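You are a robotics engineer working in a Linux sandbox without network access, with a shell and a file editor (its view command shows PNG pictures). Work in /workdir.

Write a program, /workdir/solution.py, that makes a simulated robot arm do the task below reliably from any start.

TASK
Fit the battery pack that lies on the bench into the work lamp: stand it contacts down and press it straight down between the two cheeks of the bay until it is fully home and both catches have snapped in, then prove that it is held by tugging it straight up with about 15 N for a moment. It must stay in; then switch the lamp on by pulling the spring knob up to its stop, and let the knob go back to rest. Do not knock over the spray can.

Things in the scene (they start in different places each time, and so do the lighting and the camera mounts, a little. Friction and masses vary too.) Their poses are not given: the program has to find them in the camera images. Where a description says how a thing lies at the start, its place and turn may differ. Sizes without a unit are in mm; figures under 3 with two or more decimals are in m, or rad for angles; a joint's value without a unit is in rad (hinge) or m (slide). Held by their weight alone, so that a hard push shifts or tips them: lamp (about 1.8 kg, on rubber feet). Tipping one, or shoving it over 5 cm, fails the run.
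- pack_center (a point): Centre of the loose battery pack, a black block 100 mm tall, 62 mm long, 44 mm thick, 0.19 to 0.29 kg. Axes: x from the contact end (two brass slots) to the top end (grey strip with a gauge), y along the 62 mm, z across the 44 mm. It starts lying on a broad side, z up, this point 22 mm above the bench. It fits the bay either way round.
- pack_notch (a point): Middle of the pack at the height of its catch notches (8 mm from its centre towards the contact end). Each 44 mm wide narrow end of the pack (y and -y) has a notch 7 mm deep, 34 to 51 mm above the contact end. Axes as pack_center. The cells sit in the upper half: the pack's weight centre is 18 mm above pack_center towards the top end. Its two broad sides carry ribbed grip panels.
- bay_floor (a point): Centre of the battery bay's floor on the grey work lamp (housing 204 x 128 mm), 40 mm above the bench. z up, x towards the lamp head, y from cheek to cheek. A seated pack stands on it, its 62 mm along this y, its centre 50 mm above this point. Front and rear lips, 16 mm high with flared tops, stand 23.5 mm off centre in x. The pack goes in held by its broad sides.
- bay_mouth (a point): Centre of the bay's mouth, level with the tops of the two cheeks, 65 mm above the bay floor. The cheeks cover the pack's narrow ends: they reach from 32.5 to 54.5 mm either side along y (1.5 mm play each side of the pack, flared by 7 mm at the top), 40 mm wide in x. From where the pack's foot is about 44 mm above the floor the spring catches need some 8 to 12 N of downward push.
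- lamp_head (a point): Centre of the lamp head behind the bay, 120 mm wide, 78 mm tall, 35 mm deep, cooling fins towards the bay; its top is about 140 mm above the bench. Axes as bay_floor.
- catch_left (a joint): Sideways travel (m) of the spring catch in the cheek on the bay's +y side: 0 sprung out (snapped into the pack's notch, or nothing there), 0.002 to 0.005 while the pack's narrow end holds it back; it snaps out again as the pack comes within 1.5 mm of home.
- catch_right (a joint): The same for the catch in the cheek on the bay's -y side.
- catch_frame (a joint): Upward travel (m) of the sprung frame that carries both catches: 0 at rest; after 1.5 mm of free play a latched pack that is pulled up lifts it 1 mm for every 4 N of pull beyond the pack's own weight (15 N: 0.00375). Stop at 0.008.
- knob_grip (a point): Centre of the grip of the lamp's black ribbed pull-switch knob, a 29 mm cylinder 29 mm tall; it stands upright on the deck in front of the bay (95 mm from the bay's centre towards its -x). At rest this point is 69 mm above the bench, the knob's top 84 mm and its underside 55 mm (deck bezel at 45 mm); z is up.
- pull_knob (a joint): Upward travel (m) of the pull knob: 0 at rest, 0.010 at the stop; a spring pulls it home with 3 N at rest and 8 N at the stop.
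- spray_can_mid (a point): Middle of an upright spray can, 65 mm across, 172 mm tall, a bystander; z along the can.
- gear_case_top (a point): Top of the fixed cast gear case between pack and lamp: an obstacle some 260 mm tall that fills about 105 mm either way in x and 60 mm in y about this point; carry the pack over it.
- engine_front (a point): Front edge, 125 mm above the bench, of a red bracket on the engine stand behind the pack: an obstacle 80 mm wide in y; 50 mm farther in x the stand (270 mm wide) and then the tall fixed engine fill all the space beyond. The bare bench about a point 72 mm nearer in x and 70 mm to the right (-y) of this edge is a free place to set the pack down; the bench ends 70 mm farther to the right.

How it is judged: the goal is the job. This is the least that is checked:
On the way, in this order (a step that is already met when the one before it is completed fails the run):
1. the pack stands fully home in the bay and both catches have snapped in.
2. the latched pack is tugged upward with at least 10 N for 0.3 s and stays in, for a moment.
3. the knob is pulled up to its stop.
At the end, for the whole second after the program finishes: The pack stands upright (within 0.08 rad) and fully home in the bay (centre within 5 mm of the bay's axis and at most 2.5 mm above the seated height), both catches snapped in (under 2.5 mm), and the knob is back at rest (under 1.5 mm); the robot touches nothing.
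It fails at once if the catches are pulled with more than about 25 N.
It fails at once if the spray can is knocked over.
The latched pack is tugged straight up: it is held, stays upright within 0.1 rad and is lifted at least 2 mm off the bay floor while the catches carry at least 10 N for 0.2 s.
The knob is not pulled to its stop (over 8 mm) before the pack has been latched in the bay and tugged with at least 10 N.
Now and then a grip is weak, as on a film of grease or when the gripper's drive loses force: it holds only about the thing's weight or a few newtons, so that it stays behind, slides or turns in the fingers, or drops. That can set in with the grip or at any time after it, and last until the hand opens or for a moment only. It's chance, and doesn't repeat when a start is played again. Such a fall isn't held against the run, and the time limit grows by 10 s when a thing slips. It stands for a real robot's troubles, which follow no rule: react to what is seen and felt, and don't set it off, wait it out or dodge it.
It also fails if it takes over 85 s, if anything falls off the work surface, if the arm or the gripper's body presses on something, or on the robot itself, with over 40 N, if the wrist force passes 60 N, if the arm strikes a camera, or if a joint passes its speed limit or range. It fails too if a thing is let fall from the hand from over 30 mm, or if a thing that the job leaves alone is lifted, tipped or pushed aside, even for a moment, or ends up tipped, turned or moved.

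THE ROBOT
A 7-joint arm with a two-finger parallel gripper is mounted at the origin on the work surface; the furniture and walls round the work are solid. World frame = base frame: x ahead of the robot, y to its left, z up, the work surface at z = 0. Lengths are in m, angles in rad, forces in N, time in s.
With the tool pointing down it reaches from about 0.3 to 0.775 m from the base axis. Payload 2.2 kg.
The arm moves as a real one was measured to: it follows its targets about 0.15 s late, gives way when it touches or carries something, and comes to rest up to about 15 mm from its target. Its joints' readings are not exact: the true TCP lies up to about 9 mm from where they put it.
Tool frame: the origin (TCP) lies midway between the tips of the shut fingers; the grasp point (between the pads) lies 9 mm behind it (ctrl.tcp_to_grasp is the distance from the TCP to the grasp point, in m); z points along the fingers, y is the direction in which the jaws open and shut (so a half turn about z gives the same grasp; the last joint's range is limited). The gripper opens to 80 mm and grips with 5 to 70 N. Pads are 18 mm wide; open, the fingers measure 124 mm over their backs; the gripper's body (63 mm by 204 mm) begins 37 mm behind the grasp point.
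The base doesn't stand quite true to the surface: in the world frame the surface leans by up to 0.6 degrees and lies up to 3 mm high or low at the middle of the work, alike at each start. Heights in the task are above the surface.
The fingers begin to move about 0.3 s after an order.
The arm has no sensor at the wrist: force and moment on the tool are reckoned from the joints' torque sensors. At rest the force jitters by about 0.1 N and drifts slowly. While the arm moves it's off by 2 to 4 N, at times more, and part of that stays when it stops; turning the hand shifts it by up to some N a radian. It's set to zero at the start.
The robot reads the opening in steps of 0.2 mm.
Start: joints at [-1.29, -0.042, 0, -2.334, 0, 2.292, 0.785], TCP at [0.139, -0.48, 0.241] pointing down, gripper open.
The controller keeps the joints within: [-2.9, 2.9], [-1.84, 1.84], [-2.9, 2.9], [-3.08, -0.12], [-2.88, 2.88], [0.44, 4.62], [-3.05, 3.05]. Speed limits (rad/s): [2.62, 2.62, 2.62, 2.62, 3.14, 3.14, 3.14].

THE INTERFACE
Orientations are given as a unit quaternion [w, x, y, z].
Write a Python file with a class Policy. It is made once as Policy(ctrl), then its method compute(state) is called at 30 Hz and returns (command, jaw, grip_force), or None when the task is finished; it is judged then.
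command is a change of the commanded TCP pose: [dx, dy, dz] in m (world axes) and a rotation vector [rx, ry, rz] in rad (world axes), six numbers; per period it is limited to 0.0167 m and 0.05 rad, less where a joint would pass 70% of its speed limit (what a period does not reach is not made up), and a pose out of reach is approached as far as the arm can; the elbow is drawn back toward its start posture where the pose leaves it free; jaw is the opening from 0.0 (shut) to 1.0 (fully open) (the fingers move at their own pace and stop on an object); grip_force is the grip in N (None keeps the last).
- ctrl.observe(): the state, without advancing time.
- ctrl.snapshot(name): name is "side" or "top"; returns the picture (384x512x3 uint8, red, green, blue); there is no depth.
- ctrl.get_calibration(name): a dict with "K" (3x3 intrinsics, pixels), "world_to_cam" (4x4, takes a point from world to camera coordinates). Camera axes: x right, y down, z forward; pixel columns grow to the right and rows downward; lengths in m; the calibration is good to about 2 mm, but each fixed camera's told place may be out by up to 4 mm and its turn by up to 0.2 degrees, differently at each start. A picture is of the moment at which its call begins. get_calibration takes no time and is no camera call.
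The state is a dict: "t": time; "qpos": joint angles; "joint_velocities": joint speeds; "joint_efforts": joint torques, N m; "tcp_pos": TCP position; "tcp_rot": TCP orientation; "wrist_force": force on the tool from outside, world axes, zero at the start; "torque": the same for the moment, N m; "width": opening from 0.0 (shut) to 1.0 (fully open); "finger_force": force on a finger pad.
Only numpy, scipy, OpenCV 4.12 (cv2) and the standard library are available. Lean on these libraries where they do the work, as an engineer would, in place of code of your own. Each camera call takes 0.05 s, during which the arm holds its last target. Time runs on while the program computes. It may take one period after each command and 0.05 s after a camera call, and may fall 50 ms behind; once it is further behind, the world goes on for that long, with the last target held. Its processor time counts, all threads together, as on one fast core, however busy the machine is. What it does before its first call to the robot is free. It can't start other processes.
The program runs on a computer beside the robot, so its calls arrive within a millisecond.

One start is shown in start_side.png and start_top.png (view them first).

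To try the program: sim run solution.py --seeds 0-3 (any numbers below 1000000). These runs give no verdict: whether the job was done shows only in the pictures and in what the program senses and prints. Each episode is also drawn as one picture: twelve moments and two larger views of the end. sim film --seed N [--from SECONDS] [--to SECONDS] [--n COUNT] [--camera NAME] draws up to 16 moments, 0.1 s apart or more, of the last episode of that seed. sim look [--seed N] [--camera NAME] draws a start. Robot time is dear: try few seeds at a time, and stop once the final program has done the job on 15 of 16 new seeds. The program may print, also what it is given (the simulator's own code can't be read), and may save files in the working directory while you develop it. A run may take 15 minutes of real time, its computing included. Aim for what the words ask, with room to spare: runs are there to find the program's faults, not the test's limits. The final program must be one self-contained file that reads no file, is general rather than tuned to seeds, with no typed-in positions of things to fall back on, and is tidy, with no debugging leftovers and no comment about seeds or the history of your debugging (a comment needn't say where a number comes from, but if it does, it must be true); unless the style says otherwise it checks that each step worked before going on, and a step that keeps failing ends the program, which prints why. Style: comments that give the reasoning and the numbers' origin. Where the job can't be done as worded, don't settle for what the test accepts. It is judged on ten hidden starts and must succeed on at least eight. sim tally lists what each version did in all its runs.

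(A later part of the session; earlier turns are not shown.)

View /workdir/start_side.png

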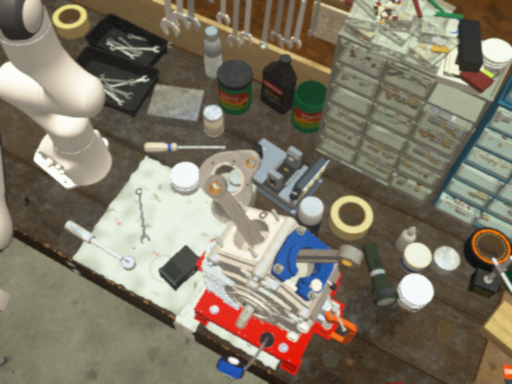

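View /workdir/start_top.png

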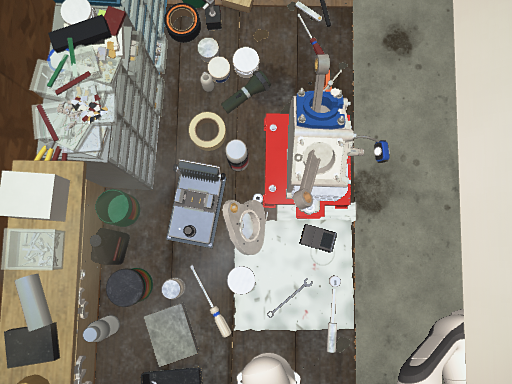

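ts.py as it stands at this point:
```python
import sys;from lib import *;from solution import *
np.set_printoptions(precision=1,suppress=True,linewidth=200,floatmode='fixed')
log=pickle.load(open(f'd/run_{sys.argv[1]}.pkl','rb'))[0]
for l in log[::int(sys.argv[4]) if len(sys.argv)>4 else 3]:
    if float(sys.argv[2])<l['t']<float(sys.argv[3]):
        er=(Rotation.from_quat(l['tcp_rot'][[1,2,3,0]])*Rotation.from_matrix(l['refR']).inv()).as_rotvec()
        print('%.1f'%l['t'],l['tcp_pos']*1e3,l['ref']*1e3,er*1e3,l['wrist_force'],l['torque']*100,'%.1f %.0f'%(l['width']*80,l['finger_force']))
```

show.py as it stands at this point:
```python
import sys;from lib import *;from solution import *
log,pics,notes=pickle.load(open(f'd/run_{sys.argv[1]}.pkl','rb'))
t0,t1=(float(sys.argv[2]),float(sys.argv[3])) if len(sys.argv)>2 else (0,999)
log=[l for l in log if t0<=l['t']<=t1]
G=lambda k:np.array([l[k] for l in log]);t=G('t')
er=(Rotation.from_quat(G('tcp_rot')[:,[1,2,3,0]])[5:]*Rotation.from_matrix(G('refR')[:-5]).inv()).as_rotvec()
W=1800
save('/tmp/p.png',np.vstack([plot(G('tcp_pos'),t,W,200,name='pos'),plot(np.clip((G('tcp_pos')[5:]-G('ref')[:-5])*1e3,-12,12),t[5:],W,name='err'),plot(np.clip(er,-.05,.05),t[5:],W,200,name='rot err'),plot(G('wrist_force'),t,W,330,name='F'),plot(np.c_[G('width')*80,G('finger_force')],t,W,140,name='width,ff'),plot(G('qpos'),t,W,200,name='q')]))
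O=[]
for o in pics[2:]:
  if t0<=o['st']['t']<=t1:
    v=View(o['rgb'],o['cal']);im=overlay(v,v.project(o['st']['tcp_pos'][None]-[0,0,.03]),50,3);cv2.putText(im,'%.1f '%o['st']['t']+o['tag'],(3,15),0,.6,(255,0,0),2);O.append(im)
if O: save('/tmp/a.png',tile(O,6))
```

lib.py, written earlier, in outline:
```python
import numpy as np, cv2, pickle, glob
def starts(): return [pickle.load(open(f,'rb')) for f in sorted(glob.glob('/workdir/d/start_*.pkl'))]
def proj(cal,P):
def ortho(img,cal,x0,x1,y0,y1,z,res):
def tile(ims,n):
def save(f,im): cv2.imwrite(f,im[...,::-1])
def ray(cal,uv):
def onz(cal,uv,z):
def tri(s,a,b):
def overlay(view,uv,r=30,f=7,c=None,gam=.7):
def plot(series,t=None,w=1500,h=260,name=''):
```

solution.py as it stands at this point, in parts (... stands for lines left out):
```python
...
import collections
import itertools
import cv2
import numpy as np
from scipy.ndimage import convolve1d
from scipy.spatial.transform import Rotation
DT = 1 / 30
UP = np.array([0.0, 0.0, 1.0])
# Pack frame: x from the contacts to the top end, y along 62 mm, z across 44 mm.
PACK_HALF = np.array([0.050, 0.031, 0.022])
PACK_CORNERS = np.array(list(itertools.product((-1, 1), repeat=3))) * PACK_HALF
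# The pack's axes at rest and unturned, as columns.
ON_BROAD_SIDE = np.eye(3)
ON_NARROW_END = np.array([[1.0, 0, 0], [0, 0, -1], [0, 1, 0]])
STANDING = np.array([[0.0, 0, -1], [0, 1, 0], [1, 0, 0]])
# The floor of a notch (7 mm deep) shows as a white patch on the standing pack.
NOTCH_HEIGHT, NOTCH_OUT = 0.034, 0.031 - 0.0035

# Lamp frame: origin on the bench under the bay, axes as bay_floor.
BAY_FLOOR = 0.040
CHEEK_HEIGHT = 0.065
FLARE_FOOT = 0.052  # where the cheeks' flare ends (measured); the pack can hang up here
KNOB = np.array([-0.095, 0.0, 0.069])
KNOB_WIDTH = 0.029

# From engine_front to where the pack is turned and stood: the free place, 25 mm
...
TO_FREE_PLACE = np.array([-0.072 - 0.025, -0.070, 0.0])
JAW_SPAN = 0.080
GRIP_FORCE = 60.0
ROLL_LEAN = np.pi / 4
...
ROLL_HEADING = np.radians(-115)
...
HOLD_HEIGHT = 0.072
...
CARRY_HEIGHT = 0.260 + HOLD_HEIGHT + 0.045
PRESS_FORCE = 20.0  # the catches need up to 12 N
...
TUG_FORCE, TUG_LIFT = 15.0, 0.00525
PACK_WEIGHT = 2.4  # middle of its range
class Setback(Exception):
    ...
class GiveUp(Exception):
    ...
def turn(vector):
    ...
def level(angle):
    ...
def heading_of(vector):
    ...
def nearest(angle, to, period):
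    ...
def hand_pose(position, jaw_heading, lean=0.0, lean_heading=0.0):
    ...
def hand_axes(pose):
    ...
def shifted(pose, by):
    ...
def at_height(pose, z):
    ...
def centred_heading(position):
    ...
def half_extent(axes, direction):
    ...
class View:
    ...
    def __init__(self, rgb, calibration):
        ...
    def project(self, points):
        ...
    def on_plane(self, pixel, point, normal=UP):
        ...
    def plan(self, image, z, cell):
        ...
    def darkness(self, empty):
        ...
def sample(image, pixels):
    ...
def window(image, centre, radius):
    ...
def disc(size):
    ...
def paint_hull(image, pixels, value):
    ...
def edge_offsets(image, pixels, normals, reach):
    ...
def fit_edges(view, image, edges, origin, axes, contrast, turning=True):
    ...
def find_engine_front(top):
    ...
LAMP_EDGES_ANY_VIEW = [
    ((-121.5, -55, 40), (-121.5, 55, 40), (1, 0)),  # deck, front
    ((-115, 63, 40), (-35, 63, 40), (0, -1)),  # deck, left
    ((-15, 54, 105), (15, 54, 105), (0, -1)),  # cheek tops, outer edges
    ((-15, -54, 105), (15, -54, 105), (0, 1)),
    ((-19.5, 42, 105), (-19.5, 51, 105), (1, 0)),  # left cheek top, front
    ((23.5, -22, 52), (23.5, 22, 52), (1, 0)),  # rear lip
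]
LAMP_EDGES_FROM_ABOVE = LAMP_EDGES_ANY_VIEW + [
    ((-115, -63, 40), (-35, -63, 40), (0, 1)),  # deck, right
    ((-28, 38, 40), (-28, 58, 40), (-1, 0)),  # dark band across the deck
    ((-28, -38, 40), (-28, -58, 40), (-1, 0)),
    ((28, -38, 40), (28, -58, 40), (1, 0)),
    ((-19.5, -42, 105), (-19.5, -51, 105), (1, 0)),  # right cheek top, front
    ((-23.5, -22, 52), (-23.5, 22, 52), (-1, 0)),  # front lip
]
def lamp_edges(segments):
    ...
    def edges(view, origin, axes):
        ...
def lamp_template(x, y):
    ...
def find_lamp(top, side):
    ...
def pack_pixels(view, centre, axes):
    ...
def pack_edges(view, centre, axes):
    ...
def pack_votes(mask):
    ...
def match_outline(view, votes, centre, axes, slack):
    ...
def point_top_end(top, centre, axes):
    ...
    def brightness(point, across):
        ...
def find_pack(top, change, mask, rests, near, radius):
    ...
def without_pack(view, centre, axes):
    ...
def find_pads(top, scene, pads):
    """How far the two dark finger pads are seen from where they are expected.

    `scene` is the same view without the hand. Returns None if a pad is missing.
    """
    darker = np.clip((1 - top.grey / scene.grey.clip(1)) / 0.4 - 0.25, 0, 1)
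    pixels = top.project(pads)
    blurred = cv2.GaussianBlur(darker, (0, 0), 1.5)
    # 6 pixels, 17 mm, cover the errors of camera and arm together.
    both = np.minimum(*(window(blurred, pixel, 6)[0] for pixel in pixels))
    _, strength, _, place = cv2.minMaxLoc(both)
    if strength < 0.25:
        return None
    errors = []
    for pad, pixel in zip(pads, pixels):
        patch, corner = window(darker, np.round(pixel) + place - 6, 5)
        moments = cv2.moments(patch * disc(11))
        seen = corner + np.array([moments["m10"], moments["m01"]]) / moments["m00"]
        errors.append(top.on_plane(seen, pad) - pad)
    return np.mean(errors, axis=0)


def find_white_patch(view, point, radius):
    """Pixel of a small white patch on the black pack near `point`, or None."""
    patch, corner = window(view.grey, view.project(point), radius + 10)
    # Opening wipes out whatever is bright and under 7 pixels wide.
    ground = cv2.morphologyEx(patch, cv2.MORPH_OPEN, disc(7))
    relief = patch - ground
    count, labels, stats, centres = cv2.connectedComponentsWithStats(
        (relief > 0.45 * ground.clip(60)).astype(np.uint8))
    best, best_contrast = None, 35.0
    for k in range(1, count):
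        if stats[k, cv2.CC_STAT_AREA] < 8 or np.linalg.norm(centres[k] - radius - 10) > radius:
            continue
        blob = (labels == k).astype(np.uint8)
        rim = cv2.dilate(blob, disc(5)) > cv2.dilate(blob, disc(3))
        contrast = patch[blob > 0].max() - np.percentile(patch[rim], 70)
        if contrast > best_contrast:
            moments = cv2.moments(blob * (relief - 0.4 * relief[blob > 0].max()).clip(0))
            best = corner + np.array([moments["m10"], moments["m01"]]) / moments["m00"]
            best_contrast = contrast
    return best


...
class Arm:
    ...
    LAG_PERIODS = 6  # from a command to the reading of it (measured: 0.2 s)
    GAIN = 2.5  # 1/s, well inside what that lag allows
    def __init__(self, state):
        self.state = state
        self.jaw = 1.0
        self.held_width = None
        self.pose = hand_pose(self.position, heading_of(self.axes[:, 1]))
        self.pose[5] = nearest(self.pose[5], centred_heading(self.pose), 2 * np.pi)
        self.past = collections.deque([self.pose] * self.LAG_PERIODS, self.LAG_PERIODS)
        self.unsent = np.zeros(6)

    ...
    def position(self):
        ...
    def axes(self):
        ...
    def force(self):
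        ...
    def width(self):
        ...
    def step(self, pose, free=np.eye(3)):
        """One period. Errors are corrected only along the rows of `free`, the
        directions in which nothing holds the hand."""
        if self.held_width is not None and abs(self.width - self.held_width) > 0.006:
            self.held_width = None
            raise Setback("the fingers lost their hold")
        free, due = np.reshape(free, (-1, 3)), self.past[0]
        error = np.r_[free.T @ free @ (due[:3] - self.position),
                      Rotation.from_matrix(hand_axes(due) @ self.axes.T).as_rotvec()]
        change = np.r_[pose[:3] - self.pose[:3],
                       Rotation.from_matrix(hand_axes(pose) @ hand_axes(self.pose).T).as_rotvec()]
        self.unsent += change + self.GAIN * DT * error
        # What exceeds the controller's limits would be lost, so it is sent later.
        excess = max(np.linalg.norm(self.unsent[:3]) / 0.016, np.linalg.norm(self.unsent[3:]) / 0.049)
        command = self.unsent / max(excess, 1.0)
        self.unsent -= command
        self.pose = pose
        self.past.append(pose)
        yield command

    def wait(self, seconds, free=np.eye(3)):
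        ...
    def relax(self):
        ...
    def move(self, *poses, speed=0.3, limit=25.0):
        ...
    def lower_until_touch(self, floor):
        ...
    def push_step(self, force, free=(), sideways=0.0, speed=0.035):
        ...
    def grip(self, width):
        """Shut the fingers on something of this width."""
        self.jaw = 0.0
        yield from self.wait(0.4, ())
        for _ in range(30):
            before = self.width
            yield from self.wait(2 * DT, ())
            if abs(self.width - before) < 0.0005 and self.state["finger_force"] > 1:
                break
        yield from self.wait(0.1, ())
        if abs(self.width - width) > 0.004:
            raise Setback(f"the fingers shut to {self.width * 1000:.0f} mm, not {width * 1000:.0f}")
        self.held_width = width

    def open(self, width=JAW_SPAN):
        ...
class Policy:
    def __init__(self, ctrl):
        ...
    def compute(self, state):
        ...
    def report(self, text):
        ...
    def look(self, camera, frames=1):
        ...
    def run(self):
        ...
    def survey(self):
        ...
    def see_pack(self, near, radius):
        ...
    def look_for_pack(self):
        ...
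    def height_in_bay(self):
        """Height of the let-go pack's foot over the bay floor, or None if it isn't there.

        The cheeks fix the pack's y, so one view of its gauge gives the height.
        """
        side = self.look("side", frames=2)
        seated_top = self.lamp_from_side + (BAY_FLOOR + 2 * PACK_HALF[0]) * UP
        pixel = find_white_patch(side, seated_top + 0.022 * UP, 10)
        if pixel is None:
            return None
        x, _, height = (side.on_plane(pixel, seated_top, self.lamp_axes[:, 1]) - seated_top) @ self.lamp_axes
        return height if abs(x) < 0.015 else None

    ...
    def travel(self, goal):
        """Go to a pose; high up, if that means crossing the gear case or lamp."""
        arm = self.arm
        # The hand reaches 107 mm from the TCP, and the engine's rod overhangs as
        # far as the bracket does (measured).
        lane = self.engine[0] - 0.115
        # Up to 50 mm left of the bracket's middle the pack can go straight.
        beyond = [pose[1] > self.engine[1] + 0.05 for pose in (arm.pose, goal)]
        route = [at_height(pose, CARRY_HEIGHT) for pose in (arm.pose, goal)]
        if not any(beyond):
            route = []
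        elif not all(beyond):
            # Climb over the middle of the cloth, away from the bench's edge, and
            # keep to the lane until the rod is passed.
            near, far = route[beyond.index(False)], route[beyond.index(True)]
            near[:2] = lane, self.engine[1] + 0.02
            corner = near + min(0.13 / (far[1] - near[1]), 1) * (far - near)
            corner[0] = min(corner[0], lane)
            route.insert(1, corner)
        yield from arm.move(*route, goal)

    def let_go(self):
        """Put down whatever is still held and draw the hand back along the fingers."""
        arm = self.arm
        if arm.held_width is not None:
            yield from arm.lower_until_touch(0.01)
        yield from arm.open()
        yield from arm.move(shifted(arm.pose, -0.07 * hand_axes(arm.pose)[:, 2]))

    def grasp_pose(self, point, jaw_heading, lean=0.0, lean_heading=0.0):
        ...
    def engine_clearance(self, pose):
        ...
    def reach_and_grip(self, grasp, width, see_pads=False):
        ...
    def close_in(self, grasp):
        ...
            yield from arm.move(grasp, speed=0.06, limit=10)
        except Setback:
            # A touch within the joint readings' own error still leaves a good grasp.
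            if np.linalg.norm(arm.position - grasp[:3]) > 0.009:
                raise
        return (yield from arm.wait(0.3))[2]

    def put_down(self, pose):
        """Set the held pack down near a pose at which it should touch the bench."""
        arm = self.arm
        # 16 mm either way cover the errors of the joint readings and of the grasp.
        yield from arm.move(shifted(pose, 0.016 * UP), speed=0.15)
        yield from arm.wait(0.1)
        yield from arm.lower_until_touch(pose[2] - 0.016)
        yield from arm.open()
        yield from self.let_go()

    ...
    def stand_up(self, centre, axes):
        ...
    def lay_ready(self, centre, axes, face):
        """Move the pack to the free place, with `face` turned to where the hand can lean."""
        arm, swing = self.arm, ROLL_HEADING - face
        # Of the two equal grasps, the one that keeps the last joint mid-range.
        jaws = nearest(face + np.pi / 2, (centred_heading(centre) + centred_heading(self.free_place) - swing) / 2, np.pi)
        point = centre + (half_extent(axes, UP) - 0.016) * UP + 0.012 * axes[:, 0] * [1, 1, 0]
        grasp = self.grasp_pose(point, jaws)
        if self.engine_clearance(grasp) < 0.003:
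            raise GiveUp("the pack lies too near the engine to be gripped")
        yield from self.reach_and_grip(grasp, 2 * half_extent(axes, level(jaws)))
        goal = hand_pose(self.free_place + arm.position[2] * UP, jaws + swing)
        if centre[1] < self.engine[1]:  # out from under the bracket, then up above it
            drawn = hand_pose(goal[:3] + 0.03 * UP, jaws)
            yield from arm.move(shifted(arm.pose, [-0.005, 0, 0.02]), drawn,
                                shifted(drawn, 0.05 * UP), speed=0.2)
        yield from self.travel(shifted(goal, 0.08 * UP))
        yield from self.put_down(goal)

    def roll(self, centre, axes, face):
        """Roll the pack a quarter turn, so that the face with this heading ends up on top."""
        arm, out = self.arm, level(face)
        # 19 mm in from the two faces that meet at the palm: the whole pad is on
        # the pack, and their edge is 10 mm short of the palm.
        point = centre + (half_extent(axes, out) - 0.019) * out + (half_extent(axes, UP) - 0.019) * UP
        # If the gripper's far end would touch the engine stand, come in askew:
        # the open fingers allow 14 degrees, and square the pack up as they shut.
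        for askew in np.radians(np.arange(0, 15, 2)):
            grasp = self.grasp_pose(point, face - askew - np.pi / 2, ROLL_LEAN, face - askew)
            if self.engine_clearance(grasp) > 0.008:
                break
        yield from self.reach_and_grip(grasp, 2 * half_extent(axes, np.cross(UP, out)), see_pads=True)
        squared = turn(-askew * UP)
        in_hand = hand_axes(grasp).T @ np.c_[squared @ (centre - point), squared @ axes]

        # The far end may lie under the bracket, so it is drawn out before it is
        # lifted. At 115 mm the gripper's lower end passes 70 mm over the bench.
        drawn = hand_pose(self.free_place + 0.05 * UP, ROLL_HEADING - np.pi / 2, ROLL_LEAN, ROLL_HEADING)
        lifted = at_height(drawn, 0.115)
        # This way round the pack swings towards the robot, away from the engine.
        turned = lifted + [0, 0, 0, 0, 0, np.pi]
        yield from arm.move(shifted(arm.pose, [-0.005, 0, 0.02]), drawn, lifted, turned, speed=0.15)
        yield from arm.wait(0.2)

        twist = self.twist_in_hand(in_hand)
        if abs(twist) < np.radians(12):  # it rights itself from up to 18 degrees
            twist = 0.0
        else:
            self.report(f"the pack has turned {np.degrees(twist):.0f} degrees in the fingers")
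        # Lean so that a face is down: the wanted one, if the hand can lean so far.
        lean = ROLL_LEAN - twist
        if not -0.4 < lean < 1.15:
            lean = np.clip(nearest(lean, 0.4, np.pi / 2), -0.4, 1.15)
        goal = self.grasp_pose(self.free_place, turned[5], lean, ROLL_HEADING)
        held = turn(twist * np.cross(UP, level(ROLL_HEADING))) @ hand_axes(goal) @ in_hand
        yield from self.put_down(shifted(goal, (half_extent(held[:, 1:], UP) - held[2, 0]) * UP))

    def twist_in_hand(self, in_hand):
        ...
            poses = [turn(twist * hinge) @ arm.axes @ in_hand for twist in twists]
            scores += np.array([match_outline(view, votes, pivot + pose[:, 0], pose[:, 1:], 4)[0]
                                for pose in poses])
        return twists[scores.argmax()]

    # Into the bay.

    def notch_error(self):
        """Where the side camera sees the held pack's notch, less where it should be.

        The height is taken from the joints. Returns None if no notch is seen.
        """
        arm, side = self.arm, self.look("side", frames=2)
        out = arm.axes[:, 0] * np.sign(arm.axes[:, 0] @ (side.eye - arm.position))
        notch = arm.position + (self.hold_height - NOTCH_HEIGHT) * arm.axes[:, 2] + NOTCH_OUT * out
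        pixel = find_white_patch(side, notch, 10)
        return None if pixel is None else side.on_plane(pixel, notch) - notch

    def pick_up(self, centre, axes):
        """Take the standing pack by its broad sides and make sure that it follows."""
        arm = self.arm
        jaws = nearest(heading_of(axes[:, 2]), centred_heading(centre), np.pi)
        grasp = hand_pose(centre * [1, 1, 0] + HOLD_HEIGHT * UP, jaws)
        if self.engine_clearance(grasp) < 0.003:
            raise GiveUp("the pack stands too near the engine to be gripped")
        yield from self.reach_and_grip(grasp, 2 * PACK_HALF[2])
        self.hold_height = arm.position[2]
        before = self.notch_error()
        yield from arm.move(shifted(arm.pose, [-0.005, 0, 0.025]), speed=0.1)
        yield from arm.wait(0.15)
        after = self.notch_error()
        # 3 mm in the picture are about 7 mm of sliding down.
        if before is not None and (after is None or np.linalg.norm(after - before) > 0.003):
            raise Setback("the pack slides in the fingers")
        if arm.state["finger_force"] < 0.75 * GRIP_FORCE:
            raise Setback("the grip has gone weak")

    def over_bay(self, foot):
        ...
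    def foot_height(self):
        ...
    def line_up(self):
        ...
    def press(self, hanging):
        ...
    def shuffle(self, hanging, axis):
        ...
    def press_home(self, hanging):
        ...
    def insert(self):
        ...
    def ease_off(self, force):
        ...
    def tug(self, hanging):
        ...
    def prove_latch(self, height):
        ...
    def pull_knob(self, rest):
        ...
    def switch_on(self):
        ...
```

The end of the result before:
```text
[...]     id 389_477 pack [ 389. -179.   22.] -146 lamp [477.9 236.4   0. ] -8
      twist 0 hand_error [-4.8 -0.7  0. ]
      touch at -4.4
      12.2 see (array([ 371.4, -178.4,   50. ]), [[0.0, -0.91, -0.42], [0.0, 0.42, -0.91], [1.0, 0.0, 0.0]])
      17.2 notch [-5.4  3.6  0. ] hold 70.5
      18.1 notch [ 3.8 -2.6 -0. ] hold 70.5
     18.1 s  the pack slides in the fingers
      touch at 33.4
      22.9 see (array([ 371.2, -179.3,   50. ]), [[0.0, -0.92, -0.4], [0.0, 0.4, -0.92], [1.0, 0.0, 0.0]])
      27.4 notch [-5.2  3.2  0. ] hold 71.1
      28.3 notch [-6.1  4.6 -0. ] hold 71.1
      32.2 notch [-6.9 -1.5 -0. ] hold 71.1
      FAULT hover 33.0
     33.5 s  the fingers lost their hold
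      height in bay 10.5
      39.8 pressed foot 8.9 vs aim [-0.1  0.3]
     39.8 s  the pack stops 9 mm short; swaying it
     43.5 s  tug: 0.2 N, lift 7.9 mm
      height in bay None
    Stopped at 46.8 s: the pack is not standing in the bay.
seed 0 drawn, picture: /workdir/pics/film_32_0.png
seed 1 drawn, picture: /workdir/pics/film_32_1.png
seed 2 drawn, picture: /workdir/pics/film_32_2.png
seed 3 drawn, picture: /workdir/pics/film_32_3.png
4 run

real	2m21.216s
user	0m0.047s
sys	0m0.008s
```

```bash
cd /workdir; python3 ts.py 389_477 33 46.8 8 | cut -c1-150; python3 show.py 389_477 17 50; python3 - <<'E'
from lib import *
for id in ('389_477','400_505'):
    log=pickle.load(open(f'd/run_{id}.pkl','rb'))[0]
    print([(round(l['t'],1),round(l['finger_force'])) for l in log[::4] if 16.5<l['t']<20])
E
```

View /tmp/a.png

View /workdir/pics/film_32_2.png

View /workdir/pics/film_32_3.png

```text
33.2 [484.8 236.0 195.2] [487.6 237.6 196.1] [-1.0 -3.4 -2.1] [-2.0 -1.1 -3.2] [-8.5 13.0  6.1] 43.3 60
33.4 [486.7 237.1 196.4] [487.6 237.6 192.6] [ 0.4 -8.3 -1.4] [-2.2 -2.2 -1.5] [-18.0  18.7   6.2] 49.1 0
33.7 [487.5 237.2 195.6] [487.6 237.6 192.6] [-0.5 -8.0 -1.8] [-2.7 -1.2 -2.7] [-16.9  23.5  10.2] 52.1 0
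34.0 [488.3 237.3 195.0] [487.6 237.6 192.6] [-1.3 -7.8 -2.1] [-2.6 -1.2 -2.7] [-16.1  20.6   8.6] 67.7 0
34.2 [488.7 237.2 195.0] [487.6 237.6 198.6] [-1.9 -8.3 -2.4] [-2.3 -1.1 -2.7] [-15.1  21.2   6.8] 79.9 0
34.5 [495.0 240.4 205.6] [487.6 237.6 252.3] [  2.8 -20.5  -2.1] [-1.3 -1.0 -5.9] [-20.4  16.0   2.9] 79.9 0
34.9 [490.3 238.6 269.4] [487.6 237.6 262.6] [ -3.2 -11.9  -8.4] [-2.0 -2.3 -0.9] [-22.6  19.2   1.7] 79.9 0
35.1 [485.7 236.3 262.5] [487.6 237.6 256.4] [ -8.7   4.0 -10.7] [-1.8 -2.4 -2.0] [-20.8  14.4   4.6] 79.9 0
35.4 [482.9 235.4 252.9] [487.6 237.6 240.9] [-13.4  22.0  -9.2] [-2.9 -2.4 -0.7] [-17.3  18.0   7.2] 61.1 0
35.7 [485.1 236.5 236.2] [487.6 237.6 225.1] [-8.3 18.7 -2.6] [-1.4 -3.3 -0.6] [-20.6   7.8   2.4] 59.9 0
35.9 [487.1 237.7 220.3] [487.6 237.6 209.3] [-1.3  7.0  0.5] [-1.6 -2.5 -0.8] [-20.1  10.7   2.3] 59.9 0
36.2 [487.2 237.8 205.6] [487.6 237.6 193.5] [2.3 1.4 0.7] [-3.2 -2.4 -1.8] [-21.3  22.3   9.0] 59.9 0
36.5 [487.2 237.8 189.8] [487.6 237.6 177.7] [3.6 0.7 0.4] [-3.2 -1.0 -1.3] [-11.7  22.3  12.7] 59.9 0
36.7 [487.3 238.0 173.8] [487.6 237.6 161.9] [4.1 1.4 0.2] [-2.1 -2.4 -1.9] [-20.6  16.6   6.8] 59.9 0
37.0 [487.1 238.1 158.1] [487.6 237.6 146.1] [4.3 2.5 0.2] [-2.2 -2.3 -0.9] [-19.2  22.2   5.5] 59.9 0
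37.3 [486.9 238.2 142.6] [487.6 237.6 130.4] [4.6 2.6 0.1] [-1.8 -1.9  0.4] [-10.3  23.2   2.6] 59.9 0
37.5 [487.2 238.1 127.1] [487.6 237.6 122.5] [ 4.8  2.5 -0.4] [-0.7 -1.6 -0.4] [-10.8  12.3  -0.1] 59.9 0
37.8 [487.7 238.2 122.1] [487.6 237.6 122.5] [ 4.8  0.9 -0.4] [-1.5 -2.5 -1.4] [-20.5  19.8   0.8] 59.9 0
38.1 [487.7 238.1 122.0] [487.6 237.6 122.5] [ 4.0  0.5 -0.1] [-1.8 -2.4 -1.2] [-20.7  23.1   3.6] 59.9 0
38.3 [487.7 238.2 122.0] [487.6 237.6 122.5] [3.3 0.2 0.3] [-1.7 -2.8 -1.3] [-24.5  21.5   2.7] 59.9 0
38.6 [487.7 238.2 122.0] [487.6 237.6 122.5] [ 2.1 -0.4  1.7] [-1.8 -3.0 -1.6] [-28.1  22.5   3.8] 56.7 0
38.9 [487.7 238.2 122.0] [487.6 237.6 122.5] [ 1.3 -1.1  2.5] [-1.5 -2.9 -0.7] [-19.7  14.0   0.9] 43.8 58
39.1 [487.7 238.2 121.9] [487.6 237.6 114.3] [ 0.9 -1.0  2.7] [-1.5 -2.8  0.3] [-16.5  15.9   0.5] 43.8 58
39.4 [487.6 238.0 121.2] [487.6 237.6 105.6] [ 0.3 -0.4  2.5] [-4.3 -4.0 10.1] [-27.0  89.4  10.6] 43.8 58
39.7 [487.5 237.9 120.9] [487.6 237.6 102.4] [ 0.7 -1.7  2.6] [-5.8 -4.7 16.4] [-37.5 128.2  13.3] 43.8 58
39.9 [487.5 238.0 120.9] [482.7 238.3 109.1] [ 0.6 -2.0  2.7] [-5.8 -5.5 17.3] [-50.6 130.2  14.1] 43.8 58
40.2 [487.4 238.1 121.2] [479.2 238.8 116.9] [ 0.2 -2.7  3.4] [-0.8 -5.7  8.8] [-67.5   2.9  -0.7] 43.8 58
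40.5 [487.4 238.3 121.4] [485.5 237.9 119.8] [ 0.0 -3.3  3.8] [-0.7 -4.4  4.5] [-40.4  -4.9  -0.8] 43.8 58
40.7 [488.3 238.0 122.0] [496.0 236.4 120.1] [ 0.4 -4.8  2.7] [-3.2 -1.7 -0.1] [ 0.6 35.2  9.0] 43.8 58
41.0 [495.6 236.7 121.9] [498.2 236.0 118.1] [  0.8 -10.6  -4.4] [-3.9 -2.5  1.6] [-6.4 57.4 10.8] 43.8 58
41.3 [497.5 236.6 121.8] [487.6 237.6 118.6] [  0.9 -11.9  -5.9] [-4.3 -3.4  3.2] [-21.5  66.7  15.1] 43.8 58
41.5 [495.7 237.5 121.4] [475.1 239.5 120.4] [  0.2 -10.4  -3.0] [-0.3 -4.4  4.3] [-40.1 -16.1   0.6] 43.8 58
41.8 [486.2 240.7 121.8] [476.6 239.2 121.7] [-1.7 -4.8  9.6] [-1.4 -3.2  2.8] [-20.9 -11.3   0.8] 43.8 58
42.1 [485.7 240.7 122.1] [490.4 237.2 121.8] [-1.7 -4.8 10.0] [-3.8 -2.8  2.1] [-4.0 47.2  9.6] 43.8 58
42.3 [494.4 236.6 122.3] [501.0 235.6 118.8] [-1.7 -7.4 -3.4] [-3.3 -1.3 -1.5] [-0.9 40.4  6.1] 43.8 58
42.6 [502.4 235.7 121.7] [496.5 236.3 117.6] [ -4.1  -2.9 -11.0] [-3.5 -1.8  2.3] [-12.4  63.5  14.4] 43.8 58
42.9 [501.9 235.7 121.4] [489.5 237.3 122.1] [ -4.6  -1.6 -10.6] [-0.6 -3.2  3.5] [-41.2 -11.7   2.4] 43.8 58
43.1 [500.9 236.9 122.5] [489.5 237.3 131.5] [-4.6  0.2 -7.2] [-1.0 -1.8 -2.3] [-26.5   0.4   3.1] 43.8 58
43.4 [498.5 238.2 126.0] [489.5 237.3 139.3] [-5.7  7.4  0.7] [-2.2 -2.1 -4.5] [-27.3  13.9   5.8] 43.8 58
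43.7 [499.0 238.6 134.0] [489.5 237.3 138.5] [-2.3  3.8  1.9] [-2.9 -2.1 -4.0] [-29.4  21.0   9.8] 43.8 58
43.9 [496.5 237.5 132.0] [489.5 237.3 135.2] [-4.1  8.9  1.4] [-3.0 -1.4 -4.1] [-21.8  20.2  10.8] 43.8 58
44.2 [494.6 236.6 130.4] [489.5 237.3 132.2] [-5.7 13.0  1.0] [-3.2 -1.2 -4.0] [-19.4  21.0  10.6] 43.8 58
44.5 [492.5 235.6 128.6] [489.5 237.3 129.3] [-7.6 17.4  0.8] [-3.3 -1.6 -3.9] [-23.0  21.5   9.4] 43.8 58
44.7 [491.8 235.3 126.4] [489.5 237.3 126.2] [-4.1 10.1  0.7] [-3.2 -1.1 -4.3] [-20.5  22.8  10.7] 43.8 58
45.0 [491.6 235.5 124.7] [489.5 237.3 123.4] [0.9 0.7 0.6] [-3.7 -0.5 -3.3] [-5.8 25.4 11.7] 43.8 58
45.3 [491.7 236.3 123.3] [489.5 237.3 121.1] [ 3.2 -2.7  1.2] [-3.2  0.1 -3.1] [ 7.6 24.7  8.3] 43.8 58
45.5 [491.7 236.8 122.2] [489.5 237.3 119.8] [ 3.9 -3.5  2.0] [-3.5  0.7 -1.8] [16.1 29.8  7.0] 43.8 58
45.8 [491.7 236.8 122.2] [489.5 237.3 119.8] [ 3.9 -3.5  2.0] [-3.2 -0.0 -2.1] [-3.9 22.4 14.5] 45.0 0
46.1 [491.3 236.6 121.1] [491.5 236.7 122.2] [ 3.0 -1.6  1.9] [-3.2 -1.5 -2.2] [-20.2  21.6  10.9] 59.7 0
46.3 [493.7 237.4 123.3] [495.6 236.3 154.3] [ 5.2 -6.6  1.5] [-4.3 -1.2 -4.2] [-22.7  35.5  14.3] 59.9 0
46.6 [505.6 240.1 163.7] [501.4 235.8 200.2] [ 12.9 -25.7  -2.9] [-1.1 -2.4 -3.1] [-24.0  15.1   1.6] 59.9 0
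[(16.6, 0), (16.7, 0), (16.9, 0), (17.0, 0), (17.1, 60), (17.4, 8), (17.5, 8), (17.6, 8), (17.8, 8), (17.9, 8), (18.0, 8), (18.3, 8), (18.4, 8), (18.5, 8), (18.7, 8), (18.8, 8), (18.9, 8), (19.1, 8), (19.2, 8), (19.3, 8), (19.5, 8), (19.6, 8), (19.7, 8), (19.9, 8), (20.0, 8)]
[(16.6, 0), (16.7, 0), (16.9, 0), (17.0, 60), (17.1, 60), (17.4, 60), (17.5, 60), (17.6, 60), (17.8, 60), (17.9, 60), (18.0, 60), (18.2, 60), (18.4, 60), (18.5, 60), (18.6, 60), (18.8, 60), (18.9, 60), (19.1, 60), (19.2, 60), (19.3, 0), (19.4, 0), (19.6, 0), (19.7, 0), (19.9, 0), (20.0, 0)]
```

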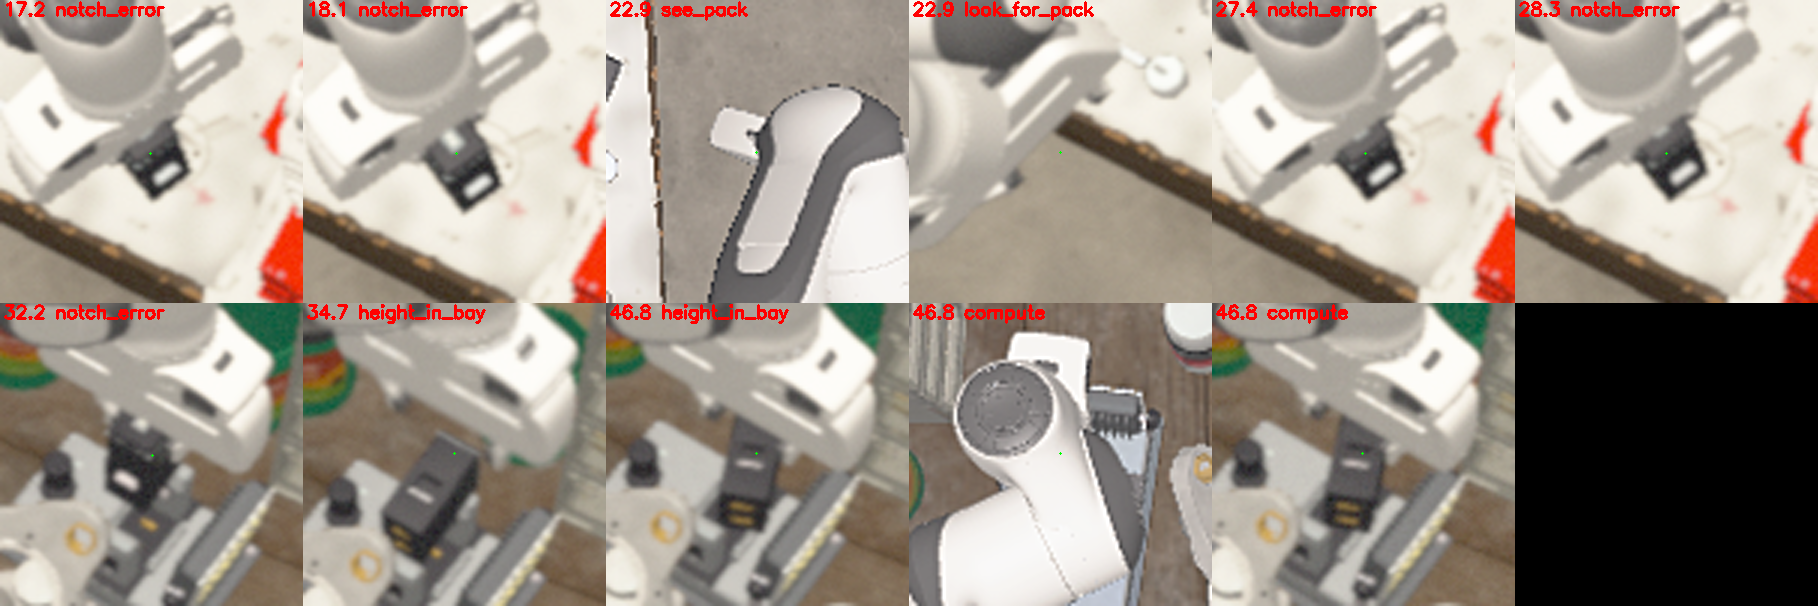

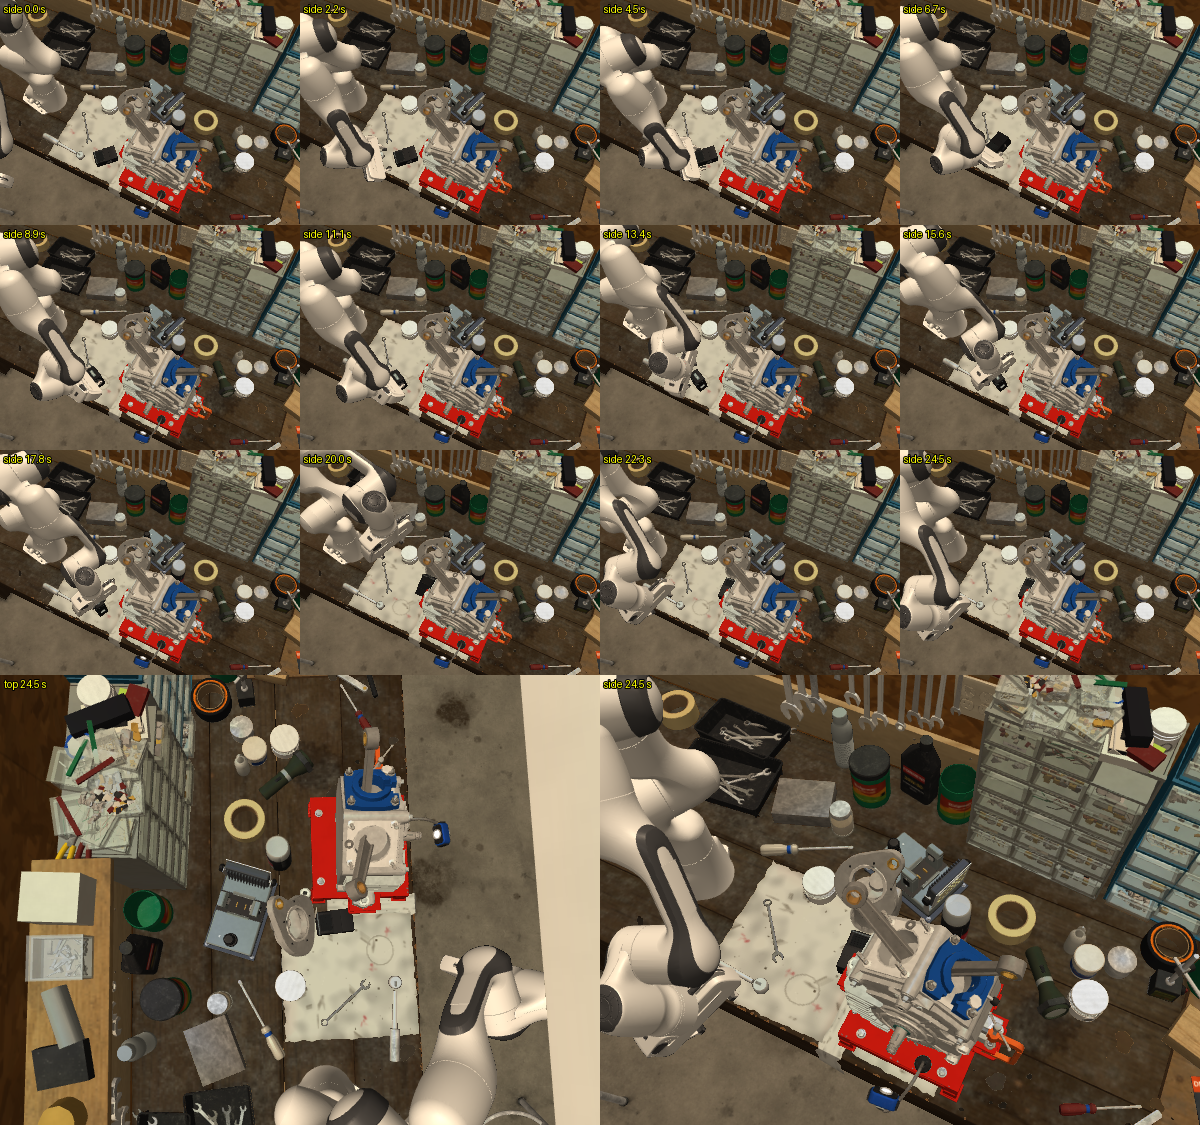

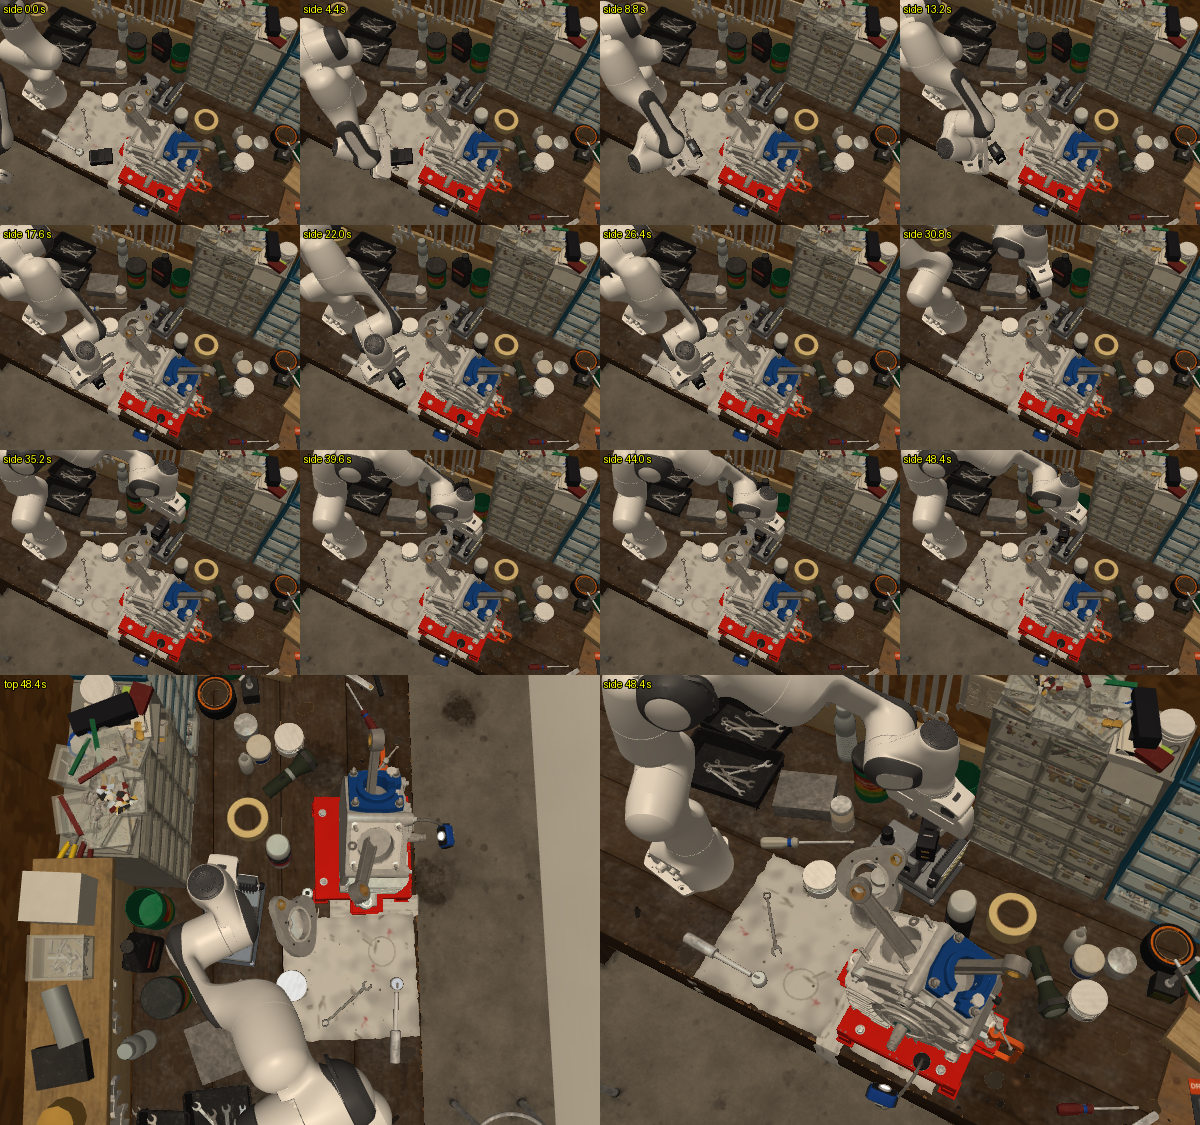

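```bash
cd /workdir; cat > e3.py <<'E'
exec(open('ed.py').read())
between("# The floor of a notch","\n# Lamp frame","""# A notch (from 34 mm up, 7 mm deep) shows as a white patch on the standing pack.
# Its centre appears 2.5 mm above the notch's floor (measured by seating the pack).
NOTCH_HEIGHT, NOTCH_OUT = 0.034 + 0.0025, 0.031 - 0.0035
""")
between("def find_white_patch","    patch, corner",'''def find_white_patch(view, point, along, radius):
    """Pixel of a white strip on the black pack near `point`, or None.

    Gauge and notch look alike; they are told apart by the way they run, `along`.
    """
    slant = heading_of(view.project(point + 0.01 * along) - view.project(point))
''')
between("        if contrast > best_contrast:","    return best\n",'''        moments = cv2.moments(blob * (relief - 0.4 * relief[blob > 0].max()).clip(0))
        runs = 0.5 * np.arctan2(2 * moments["mu11"], moments["mu20"] - moments["mu02"])
        if contrast > best_contrast and abs(np.sin(runs - slant)) < 0.5:
            best = corner + np.array([moments["m10"], moments["m01"]]) / moments["m00"]
            best_contrast = contrast
''')
rep("seated_top + 0.022 * UP, 10)","seated_top + 0.022 * UP, self.lamp_axes[:, 1], 10)")
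rep("find_white_patch(side, notch, 10)","find_white_patch(side, notch, arm.axes[:, 1], 10)")
between("            # Climb over the middle","        yield from arm.move(*route",'''            # Keep to the lane until the rod is passed, 140 mm left of the bracket.
            near, far = route[beyond.index(False)], route[beyond.index(True)]
            near[:2] = lane, self.engine[1] - 0.01
            corner = near + min(0.15 / (far[1] - near[1]), 1) * (far - near)
            corner[0] = min(corner[0], lane)
            # The climb is straight up over the middle of the cloth, so that a
            # pack that slips is not thrown off the bench or against the engine.
            route = [at_height(near, 0.18), near, corner, far][::-1 if beyond[0] else 1]
''')
rep("lane = self.engine[0] - 0.115","lane = self.engine[0] - 0.120")
rep("        self.held_width = None\n        self.pose =","        self.held_width = None\n        self.gripped_at = 0.0  # TCP height of the last grip\n        self.pose =")
rep("        self.held_width = width\n","        self.held_width, self.gripped_at = width, self.position[2]\n")
rep("arm.lower_until_touch(0.01)","arm.lower_until_touch(arm.gripped_at)")
rep('''    def put_down(self''','''    def lift_off(self):
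        """Lift the pack just clear, where a weak grip can still be renewed harmlessly."""
        arm = self.arm
        # On turning upwards the arm strays some 8 mm outwards (measured), to the engine.
        yield from arm.move(shifted(arm.pose, [-0.005, 0, 0.022]), speed=0.12)
        if arm.state["finger_force"] < 0.75 * GRIP_FORCE:
            raise Setback("the grip has gone weak")

    def put_down(self''')
between("        if centre[1] < self.engine[1]:","        yield from self.travel(shifted(goal",'''        yield from self.lift_off()
        if centre[1] < self.engine[1]:  # out from under the bracket, then up above it
            drawn = hand_pose(goal[:3] + 0.03 * UP, jaws)
            yield from arm.move(drawn, shifted(drawn, 0.05 * UP), speed=0.2)
''')
rep("        yield from arm.move(shifted(arm.pose, [-0.005, 0, 0.02]), drawn, lifted, turned, speed=0.15)","        yield from self.lift_off()\n        yield from arm.move(drawn, lifted, turned, speed=0.15)")
rep("        yield from arm.move(shifted(arm.pose, [-0.005, 0, 0.025]), speed=0.1)\n","        yield from self.lift_off()\n")
rep('''            raise Setback("the pack slides in the fingers")
        if arm.state["finger_force"] < 0.75 * GRIP_FORCE:
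            raise Setback("the grip has gone weak")
''','''            raise Setback("the pack slides in the fingers")
''')
open('solution.py','w').write(s)
E
python3 e3.py; cat > t7.py <<'E'
from lib import *;from solution import *
np.set_printoptions(precision=1,suppress=True,linewidth=200)
j=level(np.radians(-25));u=level(ROLL_HEADING);B=np.c_[j,u]*1e3
for f in glob.glob('d/run_*'):
    log,pics,notes=pickle.load(open(f,'rb'));V=lambda o:View(o['rgb'],o['cal']);sc=V(pics[0])
    o=[p for p in pics if p['tag']=='see_pack'][0];st=o['st'];A=Rotation.from_quat(st['tcp_rot'],scalar_first=True).as_matrix()
    pads=st['tcp_pos']-.0088*A[:,2]+.009*A[:,0]*np.sign(A[2,0])+np.outer([1,-1],.044*A[:,1]);e=find_pads(V(o),sc,pads)
    rel=[l for l in log if l['t']<st['t'] and l['finger_force']>1][-1]
    top=V(pics[0]);cl=cv2.morphologyEx(top.grey,cv2.MORPH_CLOSE,disc(35));pk=find_pack(top,cl-top.grey,top.grey<.66*cl,[ON_BROAD_SIDE],np.array([.37,-.18,0]),.15)
    p=find_pack(V(o),*V(o).darkness(without_pack(top,*pk)),[STANDING],np.array([.37,-.18,0]),.05)
    print(f,'hover',notes[0][2]@B,'after',None if e is None else e@B,'pack-tcp',p and (p[0]-rel['tcp_pos'])@B)
    for o in pics:
        if o['tag']=='notch_error':
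            st=o['st'];A=Rotation.from_quat(st['tcp_rot'],scalar_first=True).as_matrix();v=V(o);n=st['tcp_pos']+.034*A[:,2]+.0275*A[:,0]*np.sign(A[:,0]@(v.eye-st['tcp_pos']))
            print(find_white_patch(v,n,A[:,1],10) is not None,end=' ')
    print()
E
python3 t7.py
```

```text
d/run_430_472.pkl hover [-1.3 -2.9] after [-4.6 -5.1] pack-tcp None
True True True 
d/run_412_520.pkl hover [-8.5 -3.8] after [-7.7 -2.2] pack-tcp [-7.8 -4.8]
True True True 
d/run_389_477.pkl hover [-4.   2.7] after [-1.7  3.2] pack-tcp [-0.6  2.7]
True True True True True 
d/run_400_505.pkl hover [-3.5 -1.4] after [-1.   0.9] pack-tcp [-0.2 -3.5]
True True 
d/run_387_542.pkl hover [-6.9 -2.2] after [-4.4 -1.1] pack-tcp [-3.1 -1.4]
True True True True True 
d/run_396_463.pkl hover [-10.1  -3.4] after [-9.2 -1. ] pack-tcp [-8.3 -3.6]
True True True
```

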